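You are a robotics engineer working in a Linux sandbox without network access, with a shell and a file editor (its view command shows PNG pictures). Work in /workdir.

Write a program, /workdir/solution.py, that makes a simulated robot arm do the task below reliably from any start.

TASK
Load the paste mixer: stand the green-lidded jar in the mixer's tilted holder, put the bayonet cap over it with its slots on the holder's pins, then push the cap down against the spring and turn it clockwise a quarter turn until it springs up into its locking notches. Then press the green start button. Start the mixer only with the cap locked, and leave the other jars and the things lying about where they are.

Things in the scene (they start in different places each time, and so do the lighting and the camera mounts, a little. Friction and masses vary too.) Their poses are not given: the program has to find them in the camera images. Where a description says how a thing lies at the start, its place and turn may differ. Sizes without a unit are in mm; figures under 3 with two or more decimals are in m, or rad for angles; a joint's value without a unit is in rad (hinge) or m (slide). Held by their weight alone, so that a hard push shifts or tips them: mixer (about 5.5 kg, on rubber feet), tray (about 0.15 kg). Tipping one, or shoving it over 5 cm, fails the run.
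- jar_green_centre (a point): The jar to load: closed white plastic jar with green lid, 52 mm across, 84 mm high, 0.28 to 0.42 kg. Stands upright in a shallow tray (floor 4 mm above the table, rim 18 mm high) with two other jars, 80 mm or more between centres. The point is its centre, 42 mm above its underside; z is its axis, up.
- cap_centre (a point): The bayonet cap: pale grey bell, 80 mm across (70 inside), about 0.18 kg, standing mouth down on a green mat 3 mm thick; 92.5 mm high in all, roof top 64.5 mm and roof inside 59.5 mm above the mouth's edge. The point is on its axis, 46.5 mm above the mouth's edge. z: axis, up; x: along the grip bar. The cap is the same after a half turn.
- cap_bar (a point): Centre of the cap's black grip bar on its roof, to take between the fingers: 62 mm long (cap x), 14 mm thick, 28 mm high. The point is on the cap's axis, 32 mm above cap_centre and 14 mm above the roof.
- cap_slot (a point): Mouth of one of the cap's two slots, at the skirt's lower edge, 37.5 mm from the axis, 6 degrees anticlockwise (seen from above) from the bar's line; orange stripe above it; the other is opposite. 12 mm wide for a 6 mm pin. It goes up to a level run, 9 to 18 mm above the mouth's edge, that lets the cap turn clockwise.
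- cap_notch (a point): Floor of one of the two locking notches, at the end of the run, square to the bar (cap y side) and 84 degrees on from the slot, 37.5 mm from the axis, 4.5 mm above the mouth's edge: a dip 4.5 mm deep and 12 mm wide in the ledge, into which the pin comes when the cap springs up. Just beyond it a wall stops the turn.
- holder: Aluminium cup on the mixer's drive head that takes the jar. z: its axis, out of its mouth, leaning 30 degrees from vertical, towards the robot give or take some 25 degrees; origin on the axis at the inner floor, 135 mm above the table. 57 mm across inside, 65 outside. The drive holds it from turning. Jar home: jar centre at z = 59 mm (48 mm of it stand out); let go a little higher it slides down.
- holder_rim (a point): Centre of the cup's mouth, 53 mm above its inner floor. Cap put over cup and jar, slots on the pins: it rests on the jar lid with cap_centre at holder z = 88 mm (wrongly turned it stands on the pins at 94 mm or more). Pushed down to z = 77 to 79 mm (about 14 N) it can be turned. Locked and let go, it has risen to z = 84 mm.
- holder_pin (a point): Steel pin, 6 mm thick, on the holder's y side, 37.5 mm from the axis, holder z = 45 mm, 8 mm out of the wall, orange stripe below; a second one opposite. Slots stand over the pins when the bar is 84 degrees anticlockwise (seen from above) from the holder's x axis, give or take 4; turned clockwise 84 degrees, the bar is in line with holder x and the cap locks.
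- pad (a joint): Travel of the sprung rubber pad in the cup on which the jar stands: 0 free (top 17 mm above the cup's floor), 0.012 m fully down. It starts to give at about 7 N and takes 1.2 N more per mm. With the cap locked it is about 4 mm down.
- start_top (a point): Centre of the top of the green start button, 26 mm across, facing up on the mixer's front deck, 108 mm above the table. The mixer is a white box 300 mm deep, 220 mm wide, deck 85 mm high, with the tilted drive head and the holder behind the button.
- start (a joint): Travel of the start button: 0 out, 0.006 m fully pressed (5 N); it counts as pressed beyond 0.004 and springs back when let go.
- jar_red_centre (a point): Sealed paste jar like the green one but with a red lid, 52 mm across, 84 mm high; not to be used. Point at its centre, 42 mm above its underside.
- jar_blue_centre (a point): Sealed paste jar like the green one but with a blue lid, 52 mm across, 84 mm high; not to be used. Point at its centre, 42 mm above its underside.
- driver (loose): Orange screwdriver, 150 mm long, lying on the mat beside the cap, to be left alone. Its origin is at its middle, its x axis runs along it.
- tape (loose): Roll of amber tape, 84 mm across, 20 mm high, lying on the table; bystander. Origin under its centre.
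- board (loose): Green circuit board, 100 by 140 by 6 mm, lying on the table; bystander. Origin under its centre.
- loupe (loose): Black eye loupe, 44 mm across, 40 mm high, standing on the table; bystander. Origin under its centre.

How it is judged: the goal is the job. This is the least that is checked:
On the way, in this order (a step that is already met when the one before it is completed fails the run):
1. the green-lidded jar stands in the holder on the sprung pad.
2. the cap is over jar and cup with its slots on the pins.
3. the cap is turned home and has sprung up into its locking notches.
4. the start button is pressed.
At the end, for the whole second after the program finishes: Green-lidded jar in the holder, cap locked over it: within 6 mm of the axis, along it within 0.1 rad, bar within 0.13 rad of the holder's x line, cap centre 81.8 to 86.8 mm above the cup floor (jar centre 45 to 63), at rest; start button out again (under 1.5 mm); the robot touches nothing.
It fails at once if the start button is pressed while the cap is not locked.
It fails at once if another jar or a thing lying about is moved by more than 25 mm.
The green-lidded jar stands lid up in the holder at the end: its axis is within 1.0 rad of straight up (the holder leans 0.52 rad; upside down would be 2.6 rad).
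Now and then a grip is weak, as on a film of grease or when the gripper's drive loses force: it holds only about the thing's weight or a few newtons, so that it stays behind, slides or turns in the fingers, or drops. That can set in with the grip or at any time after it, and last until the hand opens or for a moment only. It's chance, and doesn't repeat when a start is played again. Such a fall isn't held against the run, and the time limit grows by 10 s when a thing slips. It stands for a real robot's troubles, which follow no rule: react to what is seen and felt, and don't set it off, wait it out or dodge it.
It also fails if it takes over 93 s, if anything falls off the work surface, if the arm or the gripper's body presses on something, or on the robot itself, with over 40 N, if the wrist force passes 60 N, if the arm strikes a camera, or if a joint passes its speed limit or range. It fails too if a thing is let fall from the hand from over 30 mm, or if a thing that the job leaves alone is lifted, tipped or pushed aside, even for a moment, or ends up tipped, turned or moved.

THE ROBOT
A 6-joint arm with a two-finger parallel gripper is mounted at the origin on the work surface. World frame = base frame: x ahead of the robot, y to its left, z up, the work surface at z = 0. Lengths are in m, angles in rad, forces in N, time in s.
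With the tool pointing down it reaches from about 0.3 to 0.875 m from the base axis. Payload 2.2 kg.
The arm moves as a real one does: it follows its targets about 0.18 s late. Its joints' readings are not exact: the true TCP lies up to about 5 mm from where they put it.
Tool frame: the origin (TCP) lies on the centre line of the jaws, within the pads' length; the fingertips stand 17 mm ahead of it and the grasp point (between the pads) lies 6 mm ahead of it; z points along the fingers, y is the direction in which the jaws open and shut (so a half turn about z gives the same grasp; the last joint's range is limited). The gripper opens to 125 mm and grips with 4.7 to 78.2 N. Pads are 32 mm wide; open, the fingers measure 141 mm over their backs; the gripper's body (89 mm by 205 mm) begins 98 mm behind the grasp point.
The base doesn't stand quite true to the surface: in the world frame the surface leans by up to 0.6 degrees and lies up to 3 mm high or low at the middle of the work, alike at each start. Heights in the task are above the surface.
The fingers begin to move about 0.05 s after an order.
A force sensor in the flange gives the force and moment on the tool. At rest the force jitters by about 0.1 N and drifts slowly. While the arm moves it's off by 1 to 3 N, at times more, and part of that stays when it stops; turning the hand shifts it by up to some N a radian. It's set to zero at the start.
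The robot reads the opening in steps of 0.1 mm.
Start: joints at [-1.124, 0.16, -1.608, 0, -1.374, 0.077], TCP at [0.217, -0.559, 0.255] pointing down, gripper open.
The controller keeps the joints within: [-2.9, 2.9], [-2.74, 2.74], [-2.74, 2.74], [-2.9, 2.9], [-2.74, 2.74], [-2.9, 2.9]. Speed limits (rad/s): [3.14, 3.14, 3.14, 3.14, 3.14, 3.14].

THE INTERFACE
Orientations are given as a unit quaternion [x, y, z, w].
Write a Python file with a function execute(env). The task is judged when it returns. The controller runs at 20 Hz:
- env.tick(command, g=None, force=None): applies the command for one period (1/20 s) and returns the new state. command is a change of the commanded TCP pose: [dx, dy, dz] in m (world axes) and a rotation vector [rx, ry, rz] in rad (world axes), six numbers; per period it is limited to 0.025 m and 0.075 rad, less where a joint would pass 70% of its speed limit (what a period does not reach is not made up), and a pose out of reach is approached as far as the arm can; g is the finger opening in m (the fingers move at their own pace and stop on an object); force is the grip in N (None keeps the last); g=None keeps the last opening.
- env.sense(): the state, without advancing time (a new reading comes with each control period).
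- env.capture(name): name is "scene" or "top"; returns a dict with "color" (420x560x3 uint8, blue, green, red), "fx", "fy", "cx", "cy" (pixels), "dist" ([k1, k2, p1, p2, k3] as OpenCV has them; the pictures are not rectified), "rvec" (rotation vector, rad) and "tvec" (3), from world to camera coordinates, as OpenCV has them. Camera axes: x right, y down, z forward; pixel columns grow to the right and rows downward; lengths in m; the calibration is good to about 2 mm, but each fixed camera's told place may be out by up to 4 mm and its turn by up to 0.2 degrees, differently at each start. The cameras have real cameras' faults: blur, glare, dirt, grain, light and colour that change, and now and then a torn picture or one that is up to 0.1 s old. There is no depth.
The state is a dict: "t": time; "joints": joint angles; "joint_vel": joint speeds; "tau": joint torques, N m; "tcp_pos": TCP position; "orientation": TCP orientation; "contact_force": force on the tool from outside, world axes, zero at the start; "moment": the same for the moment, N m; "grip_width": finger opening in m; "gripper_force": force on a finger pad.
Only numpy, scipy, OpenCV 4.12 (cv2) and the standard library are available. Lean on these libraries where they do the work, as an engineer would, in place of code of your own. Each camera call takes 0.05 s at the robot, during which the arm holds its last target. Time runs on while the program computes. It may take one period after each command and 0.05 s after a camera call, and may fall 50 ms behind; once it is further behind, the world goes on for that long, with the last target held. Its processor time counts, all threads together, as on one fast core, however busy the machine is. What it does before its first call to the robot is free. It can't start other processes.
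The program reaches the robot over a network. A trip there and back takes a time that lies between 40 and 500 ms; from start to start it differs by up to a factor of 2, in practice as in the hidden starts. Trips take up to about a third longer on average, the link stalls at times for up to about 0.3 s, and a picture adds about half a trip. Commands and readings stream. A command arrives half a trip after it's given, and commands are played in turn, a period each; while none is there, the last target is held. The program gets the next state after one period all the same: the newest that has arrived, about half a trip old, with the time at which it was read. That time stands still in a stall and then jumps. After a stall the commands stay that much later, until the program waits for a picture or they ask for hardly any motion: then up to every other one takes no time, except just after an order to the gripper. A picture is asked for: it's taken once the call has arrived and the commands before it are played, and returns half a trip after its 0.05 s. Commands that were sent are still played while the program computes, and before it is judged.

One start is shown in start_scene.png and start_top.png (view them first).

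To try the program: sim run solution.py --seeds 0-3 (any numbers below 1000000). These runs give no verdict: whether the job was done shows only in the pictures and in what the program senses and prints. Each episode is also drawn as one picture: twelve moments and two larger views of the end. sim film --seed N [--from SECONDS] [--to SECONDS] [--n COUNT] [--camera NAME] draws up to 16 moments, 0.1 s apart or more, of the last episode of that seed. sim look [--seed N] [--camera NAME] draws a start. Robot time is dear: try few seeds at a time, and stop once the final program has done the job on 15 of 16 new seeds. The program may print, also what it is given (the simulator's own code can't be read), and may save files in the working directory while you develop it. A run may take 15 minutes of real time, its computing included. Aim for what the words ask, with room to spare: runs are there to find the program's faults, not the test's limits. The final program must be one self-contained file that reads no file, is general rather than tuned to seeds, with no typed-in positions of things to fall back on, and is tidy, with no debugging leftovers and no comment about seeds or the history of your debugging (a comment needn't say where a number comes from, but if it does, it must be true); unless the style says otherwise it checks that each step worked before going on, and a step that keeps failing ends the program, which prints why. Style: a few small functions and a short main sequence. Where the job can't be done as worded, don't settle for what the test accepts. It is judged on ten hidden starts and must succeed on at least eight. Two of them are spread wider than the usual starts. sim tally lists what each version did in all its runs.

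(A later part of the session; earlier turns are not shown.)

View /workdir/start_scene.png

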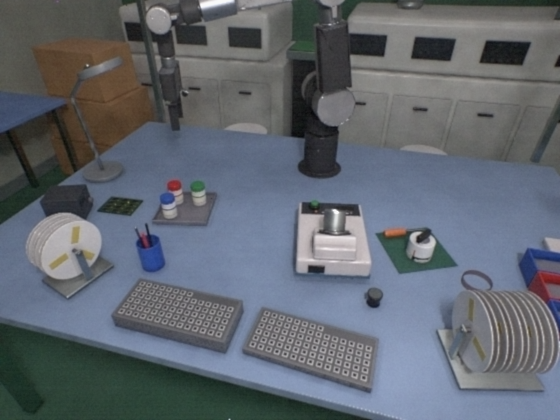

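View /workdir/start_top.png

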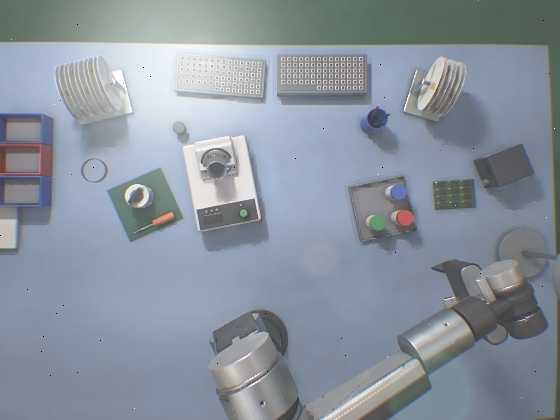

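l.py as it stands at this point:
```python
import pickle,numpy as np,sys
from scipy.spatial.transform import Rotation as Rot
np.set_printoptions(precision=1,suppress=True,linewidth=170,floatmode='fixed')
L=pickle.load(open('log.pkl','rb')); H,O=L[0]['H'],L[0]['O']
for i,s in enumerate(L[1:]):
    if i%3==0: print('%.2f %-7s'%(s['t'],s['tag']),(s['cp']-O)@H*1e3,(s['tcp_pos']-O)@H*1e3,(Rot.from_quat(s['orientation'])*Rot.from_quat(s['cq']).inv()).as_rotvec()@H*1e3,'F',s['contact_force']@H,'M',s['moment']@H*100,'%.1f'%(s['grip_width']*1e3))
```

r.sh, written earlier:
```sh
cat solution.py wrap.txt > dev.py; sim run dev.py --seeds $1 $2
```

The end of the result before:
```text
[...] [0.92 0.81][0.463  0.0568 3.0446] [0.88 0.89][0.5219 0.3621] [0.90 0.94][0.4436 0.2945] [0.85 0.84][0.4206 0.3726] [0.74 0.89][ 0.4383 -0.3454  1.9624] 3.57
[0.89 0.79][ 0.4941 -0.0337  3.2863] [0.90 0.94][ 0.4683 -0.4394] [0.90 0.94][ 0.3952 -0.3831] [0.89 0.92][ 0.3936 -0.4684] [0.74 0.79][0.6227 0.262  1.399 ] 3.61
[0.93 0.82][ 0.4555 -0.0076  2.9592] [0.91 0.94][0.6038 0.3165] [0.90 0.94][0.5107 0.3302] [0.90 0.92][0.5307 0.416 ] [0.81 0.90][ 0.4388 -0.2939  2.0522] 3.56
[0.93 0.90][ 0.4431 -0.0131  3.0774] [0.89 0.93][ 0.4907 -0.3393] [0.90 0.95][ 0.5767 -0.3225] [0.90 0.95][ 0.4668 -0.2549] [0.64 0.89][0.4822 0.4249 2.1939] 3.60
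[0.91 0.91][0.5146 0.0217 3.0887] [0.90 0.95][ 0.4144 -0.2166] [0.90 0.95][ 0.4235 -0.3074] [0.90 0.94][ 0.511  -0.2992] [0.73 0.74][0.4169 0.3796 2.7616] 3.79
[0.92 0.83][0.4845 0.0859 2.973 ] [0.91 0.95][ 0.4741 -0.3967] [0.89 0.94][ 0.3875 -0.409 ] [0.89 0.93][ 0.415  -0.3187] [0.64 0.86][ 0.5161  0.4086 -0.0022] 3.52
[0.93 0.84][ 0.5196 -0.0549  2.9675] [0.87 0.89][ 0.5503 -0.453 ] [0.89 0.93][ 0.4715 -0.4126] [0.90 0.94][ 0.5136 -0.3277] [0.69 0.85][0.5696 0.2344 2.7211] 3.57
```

```bash
cd /workdir; cat > l.py <<'E'
import pickle,numpy as np,sys,glob
from scipy.spatial.transform import Rotation as Rot
np.set_printoptions(precision=1,suppress=True,linewidth=190,floatmode='fixed')
f=sys.argv[1] if sys.argv[1]!='-' else sorted(glob.glob('logs/*'))[-1]
D=pickle.load(open(f,'rb')); H,O=D['H'],D['O']; L=D['L']
if len(sys.argv)==2:
    last=None
    for s in L:
        if s['tag']!=last: print('%.1f %s'%(s['t'],s['tag']),end='; '); last=s['tag']
    sys.exit()
a,b,n=float(sys.argv[2]),float(sys.argv[3]),int(sys.argv[4])
if len(sys.argv)>5: H,O=np.eye(3),np.zeros(3)
for i,s in enumerate(L):
    if i%n==0 and a<=s['t']<=b:
        X=Rot.from_quat(s['orientation']).apply([1,0,0])@H
        print('%.2f %-24s'%(s['t'],s['tag'][-24:]),(s['cp'][:3]-O)@H*1e3,(s['tcp_pos']-O)@H*1e3,'%.1f'%np.degrees(np.arctan2(-X[1],-X[0])),'F',s['contact_force']@H,'M',s['moment']@H*100,'w %.1f %.1f'%(s['grip_width']*1e3,s['gripper_force']))
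E
sh r.sh 3; python3 l.py -
```

```text
seed 3: ran (47.08 s, 1.07 s of it while the program computed)
  peaks (forces smoothed over 0.04 s; joint_speed as a share of its limit): {'wrist_N': 26.3, 'joint_speed': 0.53}
  printed:
    span 0.02286603541351079
    span 0.02473645612677571
    shift [-0.00144309 -0.00121462 -0.00060208]
    jar width 0.050715
    jar width 0.050715
    jar contact 0.011798383779845642
    roof [-0.00067583  0.00024968 -0.01162879]
    cap rest 0.11259985747937164
    Stopped: the cap is not down on the jar
    logs/217890_12336.pkl
seed 3 drawn, picture: /workdir/pics/film_22_3.png
1 run
1.5 feel_cup/move; 4.0 feel_cup/settle; 4.6 feel_cup/settle/move; 4.8 feel_cup/settle; 5.0 feel_cup/move; 5.2 feel_cup/settle; 5.9 feel_cup/settle/move; 6.0 feel_cup/touch; 7.2 feel_cup/move; 7.3 feel_cup/wait; 7.5 feel_cup/touch; 8.4 feel_cup/move; 8.8 feel_cup/touch; 9.7 feel_cup/move; 10.0 feel_cup/wait; 10.1 feel_cup/touch; 11.1 feel_cup/move; 11.5 feel_cup/touch; 12.6 feel_cup/move; 12.9 feel_cup/touch; 13.9 pick_jar/move; 17.0 pick_jar/settle; 17.8 pick_jar/touch; 18.7 pick_jar/squeeze; 18.9 pick_jar/squeeze/wait; 19.2 pick_jar/release; 19.5 pick_jar/move; 21.2 pick_jar/settle; 21.6 pick_jar/touch; 22.4 pick_jar/squeeze; 22.7 pick_jar/squeeze/wait; 23.0 insert_jar/carry/move; 25.4 insert_jar/carry/settle; 26.0 insert_jar/carry/settle/move; 26.1 insert_jar/touch; 28.8 insert_jar/release; 29.1 pick_cap/move; 32.9 pick_cap/settle; 33.5 pick_cap/settle/move; 33.7 pick_cap/settle; 33.8 pick_cap/touch; 34.4 pick_cap/squeeze; 34.8 pick_cap/squeeze/wait; 35.1 pick_cap/release; 35.4 pick_cap/move; 36.9 pick_cap/wait; 37.2 pick_cap/touch; 38.4 pick_cap/move; 38.6 pick_cap/squeeze; 38.8 pick_cap/squeeze/wait; 39.1 lock_cap/carry/move; 41.6 lock_cap/carry/settle; 42.3 lock_cap/carry/settle/move; 42.4 lock_cap/carry/settle; 43.0 lock_cap/carry/settle/move; 43.2 lock_cap/touch;
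```

```bash
cd /workdir; python3 l.py - 22 30 2; python3 l.py - 41 47 1
```

View /workdir/pics/film_22_3.png

```text
22.02 pick_jar/touch           [ 240.1 -341.2   75.1] [ 230.3 -341.2   92.3] 47.4 F [2.5 0.4 0.3] M [-6.0 -3.6 -3.2] w 70.0 0.0
22.12 pick_jar/touch           [ 244.1 -341.2   68.2] [ 234.3 -341.2   85.4] 47.4 F [2.1 1.4 0.4] M [-3.9 -5.0 -1.5] w 70.0 0.0
22.23 pick_jar/touch           [ 246.1 -341.2   64.7] [ 238.6 -341.2   77.9] 47.4 F [2.2 0.6 0.9] M [-4.3 -4.6 -2.5] w 70.0 0.0
22.32 pick_jar/touch           [ 246.1 -341.2   64.7] [ 242.3 -341.2   71.6] 47.4 F [ 2.5 -0.4  1.2] M [-7.1 -3.1 -3.4] w 70.0 0.0
22.43 pick_jar/squeeze         [ 246.1 -341.2   64.7] [ 245.9 -340.5   66.8] 47.5 F [2.7 0.6 0.5] M [-2.1 -6.8 -1.9] w 70.0 0.0
22.53 pick_jar/squeeze         [ 246.1 -341.2   64.7] [ 246.2 -341.1   65.2] 47.4 F [1.9 0.8 0.6] M [-5.7 -2.9 -2.3] w 70.0 0.0
22.62 pick_jar/squeeze         [ 246.1 -341.2   64.7] [ 245.9 -341.4   64.9] 47.4 F [2.0 0.6 0.8] M [-5.4 -3.6 -2.6] w 66.4 0.0
22.73 pick_jar/squeeze/wait    [ 246.1 -341.2   64.7] [ 245.9 -341.4   64.7] 47.4 F [2.1 0.5 0.8] M [-5.0 -4.1 -3.5] w 55.1 0.0
22.83 pick_jar/squeeze/wait    [ 246.1 -341.2   64.7] [ 245.8 -341.2   64.6] 47.4 F [1.2 1.0 1.6] M [8.4 3.2 4.2] w 50.7 60.0
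22.93 pick_jar/squeeze/wait    [ 246.1 -341.2   64.7] [ 245.8 -341.2   64.6] 47.4 F [0.8 1.0 2.4] M [ 5.1 -1.5  4.2] w 50.7 60.0
23.02 insert_jar/carry/move    [ 243.0 -341.2   70.2] [ 245.8 -341.2   64.6] 47.4 F [0.6 0.9 3.3] M [ 2.0 -6.4  2.1] w 50.7 60.0
23.12 insert_jar/carry/move    [ 235.7 -341.2   82.8] [ 245.8 -341.2   64.6] 47.4 F [0.4 0.9 3.4] M [ 1.9 -6.9  2.3] w 50.7 60.0
23.23 insert_jar/carry/move    [ 224.3 -341.2  102.6] [ 247.3 -339.3   66.4] 47.5 F [ 4.4 -0.2 -4.6] M [-7.8 -4.5 -3.1] w 50.7 60.0
23.32 insert_jar/carry/move    [ 211.8 -341.2  124.3] [ 245.1 -337.1   74.6] 47.6 F [ 5.2  1.8 -5.3] M [  5.5 -14.9   4.4] w 50.7 60.0
23.43 insert_jar/carry/move    [ 199.3 -341.2  145.9] [ 232.2 -339.7   91.9] 47.5 F [ 3.3  0.0 -5.1] M [-13.4   4.0  -7.0] w 50.7 60.0
23.53 insert_jar/carry/move    [ 186.4 -337.5  163.3] [ 219.1 -340.4  113.3] 47.4 F [ 4.0  0.6 -3.7] M [-5.0 -5.5 -2.3] w 50.7 60.0
23.62 insert_jar/carry/move    [ 172.8 -327.0  172.8] [ 207.9 -340.6  132.3] 47.5 F [ 3.5  0.1 -3.2] M [-6.1 -6.2 -3.0] w 50.7 60.0
23.73 insert_jar/carry/move    [ 158.5 -309.8  174.5] [ 193.7 -339.0  152.4] 47.9 F [ 3.9 -0.8 -2.0] M [-18.9 -13.9 -10.1] w 50.7 60.0
23.82 insert_jar/carry/move    [ 143.9 -289.6  172.7] [ 182.3 -332.9  163.2] 48.7 F [ 4.0 -1.9 -1.7] M [-18.0 -17.8 -10.2] w 50.7 60.0
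23.93 insert_jar/carry/move    [ 129.4 -269.4  170.9] [ 165.7 -319.6  171.1] 50.5 F [ 2.4 -3.3 -1.4] M [-29.4  -5.3 -14.2] w 50.7 60.0
24.03 insert_jar/carry/move    [ 114.8 -249.1  169.1] [ 151.5 -299.2  172.7] 53.0 F [ 3.3 -1.2 -3.4] M [ -7.2 -31.7  -4.3] w 50.7 60.0
24.12 insert_jar/carry/move    [ 100.2 -228.9  167.3] [ 138.7 -281.1  171.9] 55.3 F [ 4.7 -0.8 -2.6] M [ -5.7 -38.8  -1.3] w 50.7 60.0
24.23 insert_jar/carry/move    [  85.6 -208.7  165.5] [ 123.1 -259.4  170.4] 58.2 F [ 4.1 -0.0 -2.2] M [ -5.1 -48.2  -1.6] w 50.7 60.0
24.33 insert_jar/carry/move    [  71.0 -188.5  163.8] [ 108.7 -239.2  168.7] 61.0 F [ 4.9 -0.6 -4.4] M [ -4.5 -60.8  -1.4] w 50.7 60.0
24.43 insert_jar/carry/move    [  56.4 -168.2  162.0] [  95.6 -220.7  167.1] 63.6 F [ 4.7  0.5 -1.8] M [ -3.8 -69.8  -1.3] w 50.7 60.0
24.52 insert_jar/carry/move    [  41.8 -148.0  160.2] [  81.1 -200.5  165.3] 66.6 F [ 4.5  0.6 -2.4] M [ -3.9 -81.3  -1.6] w 50.7 60.0
24.63 insert_jar/carry/move    [  27.3 -127.8  158.4] [  65.6 -178.6  163.3] 69.9 F [ 4.4  0.9 -2.7] M [ -4.6 -90.7  -1.2] w 50.7 60.0
24.73 insert_jar/carry/move    [  13.6 -107.3  156.7] [  51.2 -158.4  161.5] 73.0 F [ 4.4  1.7 -3.0] M [  -4.4 -101.3   -1.1] w 50.7 60.0
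24.82 insert_jar/carry/move    [  4.5 -85.2 155.6] [  38.1 -139.9  159.7] 75.9 F [ 5.0 -0.1 -4.2] M [  -4.9 -108.5   -0.3] w 50.7 60.0
24.93 insert_jar/carry/move    [  0.3 -61.6 155.0] [  23.4 -117.6  157.9] 79.2 F [ 3.2  0.8 -3.3] M [  -8.3 -113.4   -0.3] w 50.7 60.0
25.03 insert_jar/carry/move    [  0.0 -36.7 155.0] [ 13.0 -95.9 156.7] 81.5 F [ 2.3 -0.1 -3.1] M [ -10.1 -117.4   -0.6] w 50.7 60.0
25.12 insert_jar/carry/move    [  0.0 -16.1 155.0] [  7.4 -75.0 155.9] 82.9 F [ 4.5 -0.3 -4.8] M [  -8.3 -122.0   -0.9] w 50.7 60.0
25.23 insert_jar/carry/move    [  0.0  -3.9 155.0] [  4.7 -50.9 155.5] 83.5 F [ 3.9  0.8 -4.5] M [   0.1 -129.3    0.1] w 50.7 60.0
25.32 insert_jar/carry/move    [  0.0  -0.0 155.0] [  3.9 -30.3 155.3] 83.7 F [ 3.6  2.2 -2.1] M [  10.0 -124.2    0.2] w 50.7 60.0
25.43 insert_jar/carry/settle  [  0.0  -0.0 155.0] [  5.8 -12.3 154.2] 83.8 F [ 5.0  1.9 -3.0] M [  14.6 -139.6   -1.4] w 50.7 60.0
25.53 insert_jar/carry/settle  [  0.0  -0.0 155.0] [  5.7  -3.2 154.2] 83.8 F [ 4.9  2.4 -3.8] M [  11.7 -142.5   -1.1] w 50.7 60.0
25.62 insert_jar/carry/settle  [  0.0  -0.0 155.0] [  3.4  -1.2 154.8] 83.9 F [ 4.4  1.8 -3.6] M [   2.0 -132.9   -0.4] w 50.7 60.0
25.73 insert_jar/carry/settle  [  0.0  -0.0 155.0] [  1.4  -0.8 155.2] 84.0 F [ 4.5  1.2 -3.0] M [  -3.6 -131.6   -0.7] w 50.7 60.0
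25.83 insert_jar/carry/settle  [  0.0  -0.0 155.0] [  1.2  -0.7 154.8] 84.0 F [ 4.6  1.1 -3.2] M [  -4.0 -135.5   -0.9] w 50.7 60.0
25.93 insert_jar/carry/settle  [  0.0  -0.0 155.0] [  1.0  -0.6 154.6] 84.0 F [ 4.4  1.2 -3.3] M [  -4.7 -134.1   -0.3] w 50.7 60.0
26.02 rt_jar/carry/settle/move [  0.3  -0.2 154.9] [  0.7  -0.4 154.5] 84.0 F [ 4.7  1.0 -3.6] M [  -3.8 -135.8   -1.2] w 50.7 60.0
26.12 insert_jar/touch         [  0.0  -0.0 152.5] [  0.5  -0.1 154.5] 84.0 F [ 4.7  0.7 -3.4] M [  -3.5 -136.2   -0.8] w 50.7 60.0
26.23 insert_jar/touch         [  0.0  -0.0 147.5] [  0.0   0.2 154.7] 84.0 F [ 4.9  1.1 -3.5] M [  -4.3 -138.3   -0.4] w 50.7 60.0
26.32 insert_jar/touch         [  0.0  -0.0 142.5] [ -1.2   0.4 153.8] 84.0 F [ 3.8  1.3 -3.2] M [  -4.6 -131.8    0.5] w 50.7 60.0
26.43 insert_jar/touch         [  0.0  -0.0 137.5] [ -1.2   0.6 149.9] 83.9 F [ 4.2  1.6 -3.2] M [  -3.7 -140.5   -0.7] w 50.7 60.0
26.52 insert_jar/touch         [  0.0  -0.0 132.5] [ -1.9   0.6 145.5] 83.9 F [ 5.0  1.4 -3.0] M [  -4.6 -134.4   -0.1] w 50.7 60.0
26.62 insert_jar/touch         [  0.0  -0.0 127.5] [ -2.3   0.5 141.2] 83.9 F [ 3.5  1.3 -2.9] M [  -5.7 -131.5   -1.8] w 50.7 60.0
26.73 insert_jar/touch         [  0.0  -0.0 125.0] [ -1.4   0.5 135.5] 83.9 F [ 4.7  1.8 -3.2] M [  -2.9 -139.0   -1.4] w 50.7 60.0
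26.82 insert_jar/touch         [  0.0  -0.0 125.0] [ -0.9   0.5 130.2] 83.9 F [ 3.7  1.3 -3.1] M [  -5.5 -134.5   -1.3] w 50.7 60.0
26.93 insert_jar/touch         [  0.0  -0.0 125.0] [ -0.1   0.7 126.4] 83.9 F [ 4.5  1.2 -3.9] M [  -4.3 -141.0   -0.5] w 50.7 60.0
27.02 insert_jar/touch         [  0.0  -0.0 122.0] [ -0.5   0.7 125.5] 83.9 F [ 4.4  1.4 -3.4] M [  -4.7 -135.9   -1.3] w 50.7 60.0
27.12 insert_jar/touch         [  0.0  -0.0 119.0] [ -1.2   0.7 125.2] 83.9 F [ 4.4  1.2 -2.7] M [  -4.6 -136.0    0.1] w 50.7 60.0
27.23 insert_jar/touch         [  0.0  -0.0 116.0] [ -1.4   0.7 123.3] 83.9 F [ 4.5  1.2 -3.0] M [  -4.3 -134.8   -0.8] w 50.7 60.0
27.32 insert_jar/touch         [  0.0  -0.0 113.0] [ -1.2   0.7 120.9] 83.9 F [ 4.7  1.2 -2.7] M [  -3.9 -134.6   -1.2] w 50.7 60.0
27.43 insert_jar/touch         [  0.0  -0.0 110.0] [ -0.6   0.7 117.3] 83.9 F [ 5.1  1.4 -3.4] M [  -2.9 -138.4   -0.3] w 50.7 60.0
27.53 insert_jar/touch         [  0.0  -0.0 107.0] [ -0.6   0.8 114.3] 83.9 F [ 4.8  1.3 -3.4] M [  -4.7 -136.7   -0.7] w 50.7 60.0
27.63 insert_jar/touch         [  0.0  -0.0 104.0] [ -0.7   0.8 111.3] 83.9 F [ 4.2  1.6 -3.6] M [  -3.1 -135.2   -1.5] w 50.7 60.0
27.73 insert_jar/touch         [  0.0  -0.0 101.0] [ -0.7   0.7 108.3] 83.9 F [ 4.1  1.6 -3.0] M [  -4.6 -137.3   -1.1] w 50.7 60.0
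27.83 insert_jar/touch         [ 0.0 -0.0 98.0] [ -0.6   0.8 105.3] 83.9 F [ 4.4  1.6 -3.0] M [  -3.0 -135.3   -1.6] w 50.7 60.0
27.93 insert_jar/touch         [ 0.0 -0.0 95.0] [ -0.5   0.8 102.5] 83.9 F [ 4.0  1.4 -3.7] M [  -5.0 -134.2   -1.1] w 50.7 60.0
28.02 insert_jar/touch         [ 0.0 -0.0 92.0] [-0.4  0.8 99.5] 83.9 F [ 4.9  1.3 -3.2] M [  -4.1 -135.9   -0.9] w 50.7 60.0
28.12 insert_jar/touch         [ 0.0 -0.0 89.0] [-0.2  0.8 96.4] 83.9 F [ 4.4  1.6 -3.4] M [  -4.3 -135.0   -0.9] w 50.7 60.0
28.23 insert_jar/touch         [ 0.0 -0.0 86.0] [-0.1  0.8 93.3] 83.9 F [ 4.5  1.8 -3.6] M [  -5.1 -136.1   -2.1] w 50.7 60.0
28.33 insert_jar/touch         [ 0.0 -0.0 83.0] [ 0.2  0.8 90.0] 83.9 F [ 4.1  1.1 -2.7] M [  -3.8 -135.6   -1.4] w 50.7 60.0
28.43 insert_jar/touch         [ 0.0 -0.0 80.0] [ 0.5  0.8 86.8] 83.9 F [ 4.0  1.1 -3.1] M [  -4.5 -135.3   -0.9] w 50.7 60.0
28.53 insert_jar/touch         [ 0.0 -0.0 77.0] [ 0.5  0.8 83.8] 83.9 F [ 4.6  1.2 -3.3] M [  -5.4 -137.8   -0.6] w 50.7 60.0
28.63 insert_jar/touch         [ 0.0 -0.0 74.0] [-0.3  0.8 81.1] 84.0 F [ 4.7  1.3 -3.3] M [  -4.6 -133.9   -1.2] w 50.7 60.0
28.73 insert_jar/touch         [ 0.0 -0.0 71.0] [-0.6  0.8 78.8] 83.9 F [6.0 0.7 4.5] M [ -22.4 -172.7   -1.1] w 50.7 60.0
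28.82 insert_jar/release       [ 0.0 -0.0 78.8] [-0.6  0.8 76.3] 83.9 F [7.1 0.3 7.3] M [ -23.6 -198.2   -1.2] w 50.7 60.0
28.93 insert_jar/release       [ 0.0 -0.0 78.8] [-0.7  0.9 74.8] 84.0 F [6.2 1.6 1.8] M [  -5.8 -153.0   -0.9] w 52.7 1.0
29.02 insert_jar/release       [ 0.0 -0.0 78.8] [-3.9  0.8 77.1] 84.0 F [ 1.5  1.4 -0.5] M [ -0.5 -74.4  -1.2] w 69.5 0.0
29.12 pick_cap/move            [ 0.0 -0.0 80.5] [-3.7  0.9 78.7] 83.9 F [ 2.7  1.5 -0.0] M [ -1.6 -85.7  -1.1] w 74.3 0.0
29.23 pick_cap/move            [ 0.0 -0.0 88.8] [-3.3  1.0 79.2] 83.9 F [ 2.5  1.0 -0.4] M [ -2.8 -83.5  -1.2] w 75.0 0.0
29.33 pick_cap/move            [  0.0  -0.0 103.8] [-2.2  1.2 80.8] 83.9 F [ 2.0  1.9 -0.6] M [ -2.4 -86.0  -1.3] w 75.0 0.0
29.43 pick_cap/move            [  0.0  -0.0 123.7] [-0.9  1.6 85.9] 83.9 F [ 2.1  0.9 -1.5] M [ -3.8 -86.5  -3.0] w 75.0 0.0
29.52 pick_cap/move            [  0.0  -0.0 138.4] [-0.5  2.0 97.6] 83.9 F [ 3.3  1.8 -1.2] M [ -2.0 -87.6  -0.8] w 75.0 0.0
29.62 pick_cap/move            [  0.0  -0.0 146.5] [ -1.8   1.9 114.5] 83.9 F [ 2.7  1.4 -1.3] M [ -2.3 -83.8  -2.1] w 75.0 0.0
29.73 pick_cap/move            [  0.4   1.0 148.2] [ -2.3   1.8 131.3] 83.9 F [ 2.4  0.7 -0.0] M [ -2.7 -85.5  -2.1] w 75.0 0.0
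29.82 pick_cap/move            [  2.2   6.0 149.4] [ -1.7   1.7 140.1] 83.9 F [ 2.4  1.0 -0.0] M [ -2.7 -83.9  -1.9] w 75.3 0.0
29.93 pick_cap/move            [  5.5  14.9 151.6] [ -0.4   1.5 145.5] 83.4 F [ 1.0  1.7 -0.6] M [ -5.8 -83.5   0.4] w 87.7 0.0
41.02 lock_cap/carry/move      [  4.8  89.8 206.2] [ 47.4 159.5 196.8] 53.2 F [ 3.8  0.3 -1.3] M [ -3.5 -79.3  -2.6] w 13.8 59.9
41.08 lock_cap/carry/move      [  2.3  79.5 206.9] [ 42.3 151.6 198.2] 56.6 F [ 4.8  0.1 -0.8] M [ -4.2 -81.2  -2.4] w 13.8 59.9
41.10 lock_cap/carry/move      [  0.7  68.4 207.3] [ 39.7 147.7 198.9] 58.3 F [ 4.1  1.6 -0.9] M [ -4.7 -84.8  -2.2] w 13.8 59.9
41.17 lock_cap/carry/move      [  0.0  56.6 207.5] [ 31.9 135.9 201.0] 63.5 F [ 3.0  1.7 -1.6] M [ -2.1 -91.7  -2.1] w 13.8 59.9
41.23 lock_cap/carry/move      [  0.0  44.1 207.5] [ 25.8 126.3 202.6] 67.5 F [ 2.0  1.7 -0.9] M [ -4.5 -92.3  -1.5] w 13.8 59.9
41.27 lock_cap/carry/move      [  0.0  31.6 207.5] [ 21.7 119.5 203.7] 70.3 F [ 2.0  2.2 -1.0] M [ -5.3 -95.9  -0.7] w 13.8 59.9
41.33 lock_cap/carry/move      [  0.0  21.1 207.5] [ 16.4 110.1 205.3] 73.9 F [ 2.3  2.9 -0.8] M [  1.7 -99.6  -1.6] w 13.8 59.9
41.38 lock_cap/carry/move      [  0.0  12.7 207.5] [ 12.9 102.9 206.3] 76.1 F [ 3.2  2.5 -1.2] M [   0.9 -101.0   -0.3] w 13.8 59.9
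41.42 lock_cap/carry/move      [  0.0   6.4 207.5] [  9.5  93.6 207.3] 78.4 F [ 5.0  4.7 -1.6] M [   2.6 -102.4   -0.3] w 13.8 59.9
41.48 lock_cap/carry/move      [  0.0   2.2 207.5] [  6.5  81.9 208.2] 80.5 F [ 3.3  3.1 -1.5] M [   2.6 -104.7   -0.4] w 13.8 59.9
41.53 lock_cap/carry/move      [  0.0   0.1 207.5] [  4.8  71.0 208.7] 81.7 F [ 4.1  0.7 -1.7] M [   3.2 -106.8   -1.3] w 13.8 59.9
41.58 lock_cap/carry/move      [  0.0  -0.0 207.5] [  3.7  59.5 208.9] 82.5 F [ 2.4  1.3 -1.0] M [   0.6 -108.9   -2.1] w 13.8 59.9
41.62 lock_cap/carry/settle    [  0.0  -0.0 207.5] [  3.2  49.6 209.0] 83.0 F [ 3.5  2.3 -1.5] M [  -7.2 -110.7   -0.9] w 13.8 59.9
41.67 lock_cap/carry/settle    [  0.0  -0.0 207.5] [  2.7  38.1 209.1] 83.4 F [ 5.4  1.3 -2.3] M [ -12.6 -112.1   -2.2] w 13.8 59.9
41.73 lock_cap/carry/settle    [  0.0  -0.0 207.5] [  2.5  27.7 209.1] 83.7 F [ 4.3  2.0 -2.7] M [ -16.8 -112.2   -1.4] w 13.8 59.9
41.77 lock_cap/carry/settle    [  0.0  -0.0 207.5] [  2.4  18.7 209.2] 83.9 F [ 3.6  1.1 -2.2] M [ -17.9 -113.4   -1.6] w 13.8 59.9
41.83 lock_cap/carry/settle    [  0.0  -0.0 207.5] [  2.4  10.6 209.2] 84.0 F [ 3.8  1.4 -1.7] M [ -20.1 -112.4   -1.5] w 13.8 59.9
41.88 lock_cap/carry/settle    [  0.0  -0.0 207.5] [  2.4   6.4 209.2] 84.1 F [ 3.6  1.3 -1.7] M [ -20.9 -113.3   -1.6] w 13.8 59.9
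41.92 lock_cap/carry/settle    [  0.0  -0.0 207.5] [  2.2   3.3 209.2] 84.1 F [ 3.2  0.9 -1.5] M [ -17.2 -116.8   -0.4] w 13.8 59.9
41.98 lock_cap/carry/settle    [  0.0  -0.0 207.5] [  1.6   1.6 209.0] 84.1 F [ 3.1  1.3 -1.8] M [  -9.7 -110.1   -2.0] w 13.8 59.9
42.03 lock_cap/carry/settle    [  0.0  -0.0 207.5] [  1.4   1.0 208.9] 84.0 F [ 3.7  1.3 -1.7] M [  -6.6 -115.0   -1.6] w 13.8 59.9
42.08 lock_cap/carry/settle    [  0.0  -0.0 207.5] [  1.1   0.8 208.8] 84.0 F [ 3.4  1.8 -1.6] M [  -6.7 -112.6   -0.2] w 13.8 59.9
42.12 lock_cap/carry/settle    [  0.0  -0.0 207.5] [  0.9   0.8 208.5] 84.0 F [ 3.2  1.6 -1.7] M [  -3.0 -111.4   -2.7] w 13.8 59.9
42.17 lock_cap/carry/settle    [  0.0  -0.0 207.5] [  1.1   0.7 208.1] 83.9 F [ 3.6  1.8 -1.9] M [  -4.3 -113.7   -1.2] w 13.8 59.9
42.23 lock_cap/carry/settle    [  0.0  -0.0 207.5] [  1.2   0.7 207.7] 83.9 F [ 3.8  1.7 -2.1] M [  -3.1 -114.6   -0.8] w 13.8 59.9
42.28 ck_cap/carry/settle/move [  0.8   0.5 207.7] [  1.3   0.6 207.5] 83.9 F [ 3.9  1.6 -1.8] M [  -4.3 -113.9   -2.0] w 13.8 59.9
42.33 ck_cap/carry/settle/move [  0.4   0.2 207.6] [  1.2   0.5 207.3] 83.9 F [ 3.6  1.6 -2.0] M [  -4.4 -112.9   -1.4] w 13.8 59.9
42.38 ck_cap/carry/settle/move [  0.0  -0.0 207.5] [  1.2   0.4 207.3] 83.9 F [ 3.7  1.5 -1.6] M [  -3.2 -113.6   -1.5] w 13.8 59.9
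42.43 lock_cap/carry/settle    [  0.0  -0.0 207.5] [  1.2   0.3 207.1] 83.9 F [ 3.5  1.5 -1.7] M [  -3.5 -112.4   -1.8] w 13.8 59.9
42.48 lock_cap/carry/settle    [  0.0  -0.0 207.5] [  1.4   0.1 206.8] 84.0 F [ 3.3  1.5 -1.6] M [  -3.7 -111.0   -2.7] w 13.8 59.9
42.52 lock_cap/carry/settle    [  0.0  -0.0 207.5] [  1.7  -0.0 206.4] 84.0 F [ 3.3  1.8 -1.4] M [  -4.6 -113.1   -1.4] w 13.8 59.9
42.58 lock_cap/carry/settle    [  0.0  -0.0 207.5] [  2.1  -0.2 205.7] 84.0 F [ 3.4  1.2 -1.8] M [  -5.3 -117.7   -2.7] w 13.8 59.9
42.62 lock_cap/carry/settle    [  0.0  -0.0 207.5] [  2.2  -0.3 205.5] 84.0 F [ 3.8  1.3 -1.8] M [  -3.0 -119.1   -1.1] w 13.8 59.9
42.68 lock_cap/carry/settle    [  0.0  -0.0 207.5] [  1.4  -0.4 205.8] 84.1 F [ 3.6  1.2 -1.3] M [  -4.3 -112.7   -1.9] w 13.8 59.9
42.73 lock_cap/carry/settle    [  0.0  -0.0 207.5] [  0.8  -0.5 206.1] 84.1 F [ 3.3  1.6 -1.6] M [  -4.3 -111.2   -1.7] w 13.8 59.9
42.78 lock_cap/carry/settle    [  0.0  -0.0 207.5] [  0.4  -0.6 206.4] 84.1 F [ 3.5  1.3 -1.8] M [  -4.8 -111.5   -0.3] w 13.8 59.9
42.83 lock_cap/carry/settle    [  0.0  -0.0 207.5] [  0.3  -0.6 206.5] 84.1 F [ 3.3  1.5 -1.7] M [  -3.0 -113.2   -0.8] w 13.8 59.9
42.88 lock_cap/carry/settle    [  0.0  -0.0 207.5] [  0.1  -0.7 206.6] 84.1 F [ 3.5  1.4 -2.0] M [  -3.0 -113.1   -2.0] w 13.8 59.9
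42.93 lock_cap/carry/settle    [  0.0  -0.0 207.5] [  0.0  -0.8 206.6] 84.1 F [ 3.7  1.3 -1.7] M [  -4.5 -115.0   -1.3] w 13.8 59.9
42.98 lock_cap/carry/settle    [  0.0  -0.0 207.5] [ -0.0  -0.8 206.7] 84.1 F [ 3.8  1.6 -2.0] M [  -3.6 -113.6   -1.8] w 13.8 59.9
43.02 ck_cap/carry/settle/move [ -0.0  -0.5 206.9] [ -0.1  -0.9 206.7] 84.1 F [ 3.8  1.5 -1.8] M [  -4.6 -112.9   -1.4] w 13.8 59.9
43.08 ck_cap/carry/settle/move [ -0.0  -0.3 207.2] [ -0.1  -0.9 206.7] 84.1 F [ 3.9  1.4 -1.8] M [  -4.4 -114.3   -1.5] w 13.8 59.9
43.13 ck_cap/carry/settle/move [  0.0  -0.0 207.5] [ -0.2  -0.9 206.7] 84.1 F [ 3.7  1.6 -1.9] M [  -3.5 -113.9   -0.4] w 13.8 59.9
43.18 lock_cap/touch           [  0.0  -0.0 204.5] [ -0.2  -1.0 206.8] 84.1 F [ 3.4  1.3 -1.6] M [  -3.1 -114.6   -1.1] w 13.8 59.9
43.23 lock_cap/touch           [  0.0   0.0 201.5] [ -0.2  -1.0 206.8] 84.1 F [ 3.5  1.5 -1.8] M [  -3.5 -113.1   -1.2] w 13.8 59.9
43.27 lock_cap/touch           [  0.0   0.0 198.5] [ -0.3  -1.1 206.8] 84.1 F [ 3.3  1.5 -1.6] M [  -2.9 -113.0   -0.7] w 13.8 59.9
43.33 lock_cap/touch           [  0.0  -0.0 195.5] [ -0.3  -1.2 206.8] 84.1 F [ 3.6  1.6 -1.3] M [  -3.2 -111.9   -2.1] w 13.8 59.9
43.38 lock_cap/touch           [  0.0   0.0 192.5] [ -0.5  -1.3 206.4] 84.1 F [ 4.6  1.7 -0.7] M [  -2.5 -121.4   -1.8] w 13.8 59.9
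43.42 lock_cap/touch           [  0.0   0.0 189.5] [ -1.2  -1.3 205.1] 84.1 F [ 3.9  1.4 -0.8] M [  -5.1 -113.9   -1.5] w 13.8 59.9
43.48 lock_cap/touch           [  0.0  -0.0 186.5] [ -2.0  -1.2 202.9] 84.1 F [ 3.4  1.3 -0.8] M [  -4.1 -112.1   -0.9] w 13.8 59.9
43.53 lock_cap/touch           [ -0.0   0.0 183.5] [ -2.3  -1.0 200.3] 84.1 F [ 3.2  0.6 -1.6] M [  -5.5 -106.9   -2.5] w 13.8 59.9
43.58 lock_cap/touch           [  0.0   0.0 180.5] [ -1.7  -0.9 197.1] 84.1 F [ 2.4  1.6 -1.1] M [  -4.6 -111.5   -0.4] w 13.8 59.9
43.62 lock_cap/touch           [  0.0  -0.0 177.5] [ -1.0  -0.7 194.3] 84.0 F [ 2.9  1.6 -2.2] M [  -2.5 -114.8   -1.2] w 13.8 59.9
43.67 lock_cap/touch           [  0.0  -0.0 174.5] [ -0.4  -0.5 191.0] 84.0 F [ 3.8  1.7 -2.0] M [  -4.5 -116.8   -1.6] w 13.8 59.9
43.73 lock_cap/touch           [  0.0   0.0 171.5] [ -0.2  -0.4 187.9] 84.0 F [ 3.7  0.9 -0.6] M [  -4.5 -113.9   -1.5] w 13.8 59.9
43.77 lock_cap/touch           [  0.0  -0.0 168.5] [ -0.2  -0.3 184.9] 84.0 F [ 3.7  1.6 -1.2] M [  -4.3 -112.5   -1.8] w 13.8 59.9
43.83 lock_cap/touch           [  0.0  -0.0 165.5] [ -0.3  -0.3 181.9] 84.0 F [ 4.0  1.7 -1.4] M [  -4.6 -113.2   -1.3] w 13.8 59.9
43.88 lock_cap/touch           [  0.0   0.0 162.5] [ -0.2  -0.2 178.4] 84.0 F [ 3.7  0.8 -1.9] M [  -4.5 -112.7   -1.0] w 13.8 59.9
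43.92 lock_cap/touch           [  0.0  -0.0 159.5] [ -0.2  -0.2 175.9] 84.0 F [ 3.7  1.4 -1.4] M [  -4.5 -112.8   -1.1] w 13.8 59.9
43.98 lock_cap/touch           [  0.0  -0.0 156.5] [ -0.1  -0.2 172.9] 84.0 F [ 3.5  2.1 -1.1] M [  -3.7 -113.7   -1.7] w 13.8 59.9
44.03 lock_cap/touch           [  0.0   0.0 153.5] [ -0.1  -0.2 169.4] 84.0 F [ 3.6  1.5 -1.4] M [  -4.5 -113.0   -1.3] w 13.8 59.9
44.08 lock_cap/touch           [  0.0  -0.0 150.5] [ -0.1  -0.3 166.9] 84.0 F [ 3.6  1.5 -1.1] M [  -3.4 -112.9   -1.2] w 13.8 59.9
44.12 lock_cap/touch           [  0.0  -0.0 147.5] [ -0.2  -0.3 163.9] 84.0 F [ 3.2  1.2 -1.7] M [  -4.4 -113.4   -0.3] w 13.8 59.9
44.18 lock_cap/touch           [  0.0   0.0 144.5] [ -0.1  -0.3 160.4] 84.0 F [ 3.7  1.4 -1.6] M [  -3.5 -112.9   -2.2] w 13.8 59.9
44.23 lock_cap/touch           [  0.0  -0.0 141.5] [ -0.1  -0.3 157.4] 84.0 F [ 3.7  1.5 -1.4] M [  -3.8 -114.1    0.3] w 13.8 59.9
44.27 lock_cap/touch           [  0.0  -0.0 141.5] [ -0.1  -0.4 154.9] 84.0 F [ 3.5  1.3 -1.6] M [  -6.1 -113.3   -1.7] w 13.8 59.9
44.33 lock_cap/touch           [  0.0  -0.0 141.5] [ -0.1  -0.4 151.9] 84.0 F [ 3.3  1.1 -1.3] M [  -3.5 -112.4   -1.1] w 13.8 59.9
44.38 lock_cap/touch           [  0.0  -0.0 141.5] [ -0.1  -0.4 148.9] 84.0 F [ 2.9  1.8 -1.1] M [  -3.1 -112.4   -1.2] w 13.8 59.9
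44.42 lock_cap/touch           [  0.0  -0.0 141.5] [  0.1  -0.4 146.5] 84.0 F [ 2.8  1.3 -2.1] M [  -5.6 -109.7   -2.3] w 13.8 59.9
44.48 lock_cap/touch           [  0.0  -0.0 141.5] [  0.7  -0.3 143.7] 84.0 F [ 3.4  1.4 -2.4] M [  -4.8 -117.6   -1.9] w 13.8 59.9
44.53 lock_cap/touch           [  0.0  -0.0 141.5] [  0.8  -0.2 142.6] 84.0 F [ 3.8  1.2 -2.1] M [  -3.5 -118.4   -0.1] w 13.8 59.9
44.58 lock_cap/touch           [  0.0   0.0 140.8] [  0.4  -0.2 142.2] 84.0 F [ 3.8  1.1 -1.5] M [  -4.1 -113.7   -1.1] w 13.8 59.9
44.63 lock_cap/touch           [  0.0  -0.0 140.0] [ -0.1  -0.2 142.1] 84.0 F [ 3.1  1.1 -1.7] M [  -4.7 -110.5   -0.9] w 13.8 59.9
44.68 lock_cap/touch           [  0.0   0.0 139.2] [ -0.2  -0.2 142.0] 84.0 F [ 3.5  1.3 -1.7] M [  -3.7 -112.6   -0.8] w 13.8 59.9
44.72 lock_cap/touch           [  0.0  -0.0 138.5] [ -0.3  -0.2 142.0] 84.0 F [ 3.7  1.1 -1.6] M [  -2.9 -114.7   -0.6] w 13.8 59.9
44.77 lock_cap/touch           [  0.0  -0.0 137.7] [ -0.4  -0.3 141.7] 84.0 F [ 3.4  1.0 -1.5] M [  -3.4 -115.1   -1.2] w 13.8 59.9
44.83 lock_cap/touch           [  0.0  -0.0 137.0] [ -0.6  -0.3 141.2] 84.0 F [ 3.3  1.4 -1.5] M [  -3.7 -111.5   -0.8] w 13.8 59.9
44.88 lock_cap/touch           [  0.0  -0.0 136.2] [ -0.6  -0.3 140.6] 84.0 F [ 3.6  1.4 -1.4] M [  -3.9 -113.9   -1.5] w 13.8 59.9
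44.93 lock_cap/touch           [  0.0   0.0 135.5] [ -0.5  -0.3 139.8] 84.0 F [ 3.7  1.4 -1.3] M [  -6.5 -113.4   -1.8] w 13.8 59.9
44.98 lock_cap/touch           [  0.0  -0.0 134.8] [ -0.4  -0.2 139.0] 84.0 F [ 3.5  1.4 -1.2] M [  -4.2 -113.0   -1.3] w 13.8 59.9
45.02 lock_cap/touch           [  0.0   0.0 134.0] [ -0.3  -0.2 138.3] 84.0 F [ 3.7  0.9 -1.1] M [  -5.1 -114.8   -0.7] w 13.8 59.9
45.08 lock_cap/touch           [  0.0  -0.0 133.2] [ -0.1  -0.2 137.3] 84.0 F [ 3.5  1.4 -1.3] M [  -3.5 -113.7    0.3] w 13.8 59.9
45.13 lock_cap/touch           [  0.0  -0.0 132.5] [ -0.0  -0.1 136.5] 84.0 F [ 3.6  1.3 -2.1] M [  -3.8 -113.1   -1.1] w 13.8 59.9
45.18 lock_cap/touch           [  0.0   0.0 131.7] [ -0.1  -0.1 135.8] 84.0 F [ 3.4  1.4 -1.6] M [  -3.7 -112.4   -2.7] w 13.8 59.9
45.23 lock_cap/touch           [  0.0  -0.0 131.0] [ -0.1  -0.1 135.0] 84.0 F [ 3.2  1.6 -1.6] M [  -4.5 -113.1   -1.1] w 13.8 59.9
45.28 lock_cap/touch           [  0.0   0.0 130.2] [ -0.1  -0.1 134.3] 84.0 F [ 3.6  1.2 -1.6] M [  -4.6 -113.8   -0.9] w 13.8 59.9
45.33 lock_cap/touch           [  0.0  -0.0 129.5] [ -0.1  -0.1 133.5] 84.0 F [ 3.3  1.1 -1.5] M [  -4.9 -113.4   -0.7] w 13.8 59.9
45.38 lock_cap/touch           [  0.0   0.0 128.8] [ -0.1  -0.2 132.9] 84.0 F [ 3.2  0.9 -1.7] M [  -4.9 -113.6   -1.6] w 13.8 59.9
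45.43 lock_cap/touch           [  0.0  -0.0 128.0] [ -0.1  -0.1 132.1] 84.0 F [ 3.6  1.0 -1.4] M [  -3.8 -114.8   -1.9] w 13.8 59.9
45.48 lock_cap/touch           [  0.0  -0.0 127.2] [ -0.1  -0.1 131.4] 84.0 F [ 3.4  1.0 -1.2] M [  -5.1 -113.6   -0.3] w 13.8 59.9
45.52 lock_cap/touch           [  0.0   0.0 126.5] [ -0.1  -0.2 130.7] 84.0 F [ 3.5  1.2 -1.2] M [  -5.1 -113.5   -1.4] w 13.8 59.9
45.58 lock_cap/touch           [  0.0  -0.0 125.8] [ -0.1  -0.1 129.9] 84.0 F [3.5 1.5 0.4] M [  -6.8 -112.8   -1.2] w 13.8 60.0
45.63 lock_cap/touch           [  0.0   0.0 125.0] [ -0.3  -0.0 129.6] 84.0 F [5.2 1.4 6.2] M [ -24.6 -156.7    3.3] w 13.8 60.1
45.67 lock_cap/touch           [  0.0  -0.0 129.6] [ -0.4   0.0 129.4] 84.0 F [ 6.1  1.5 12.0] M [ -44.1 -178.5    5.4] w 13.8 60.3
```

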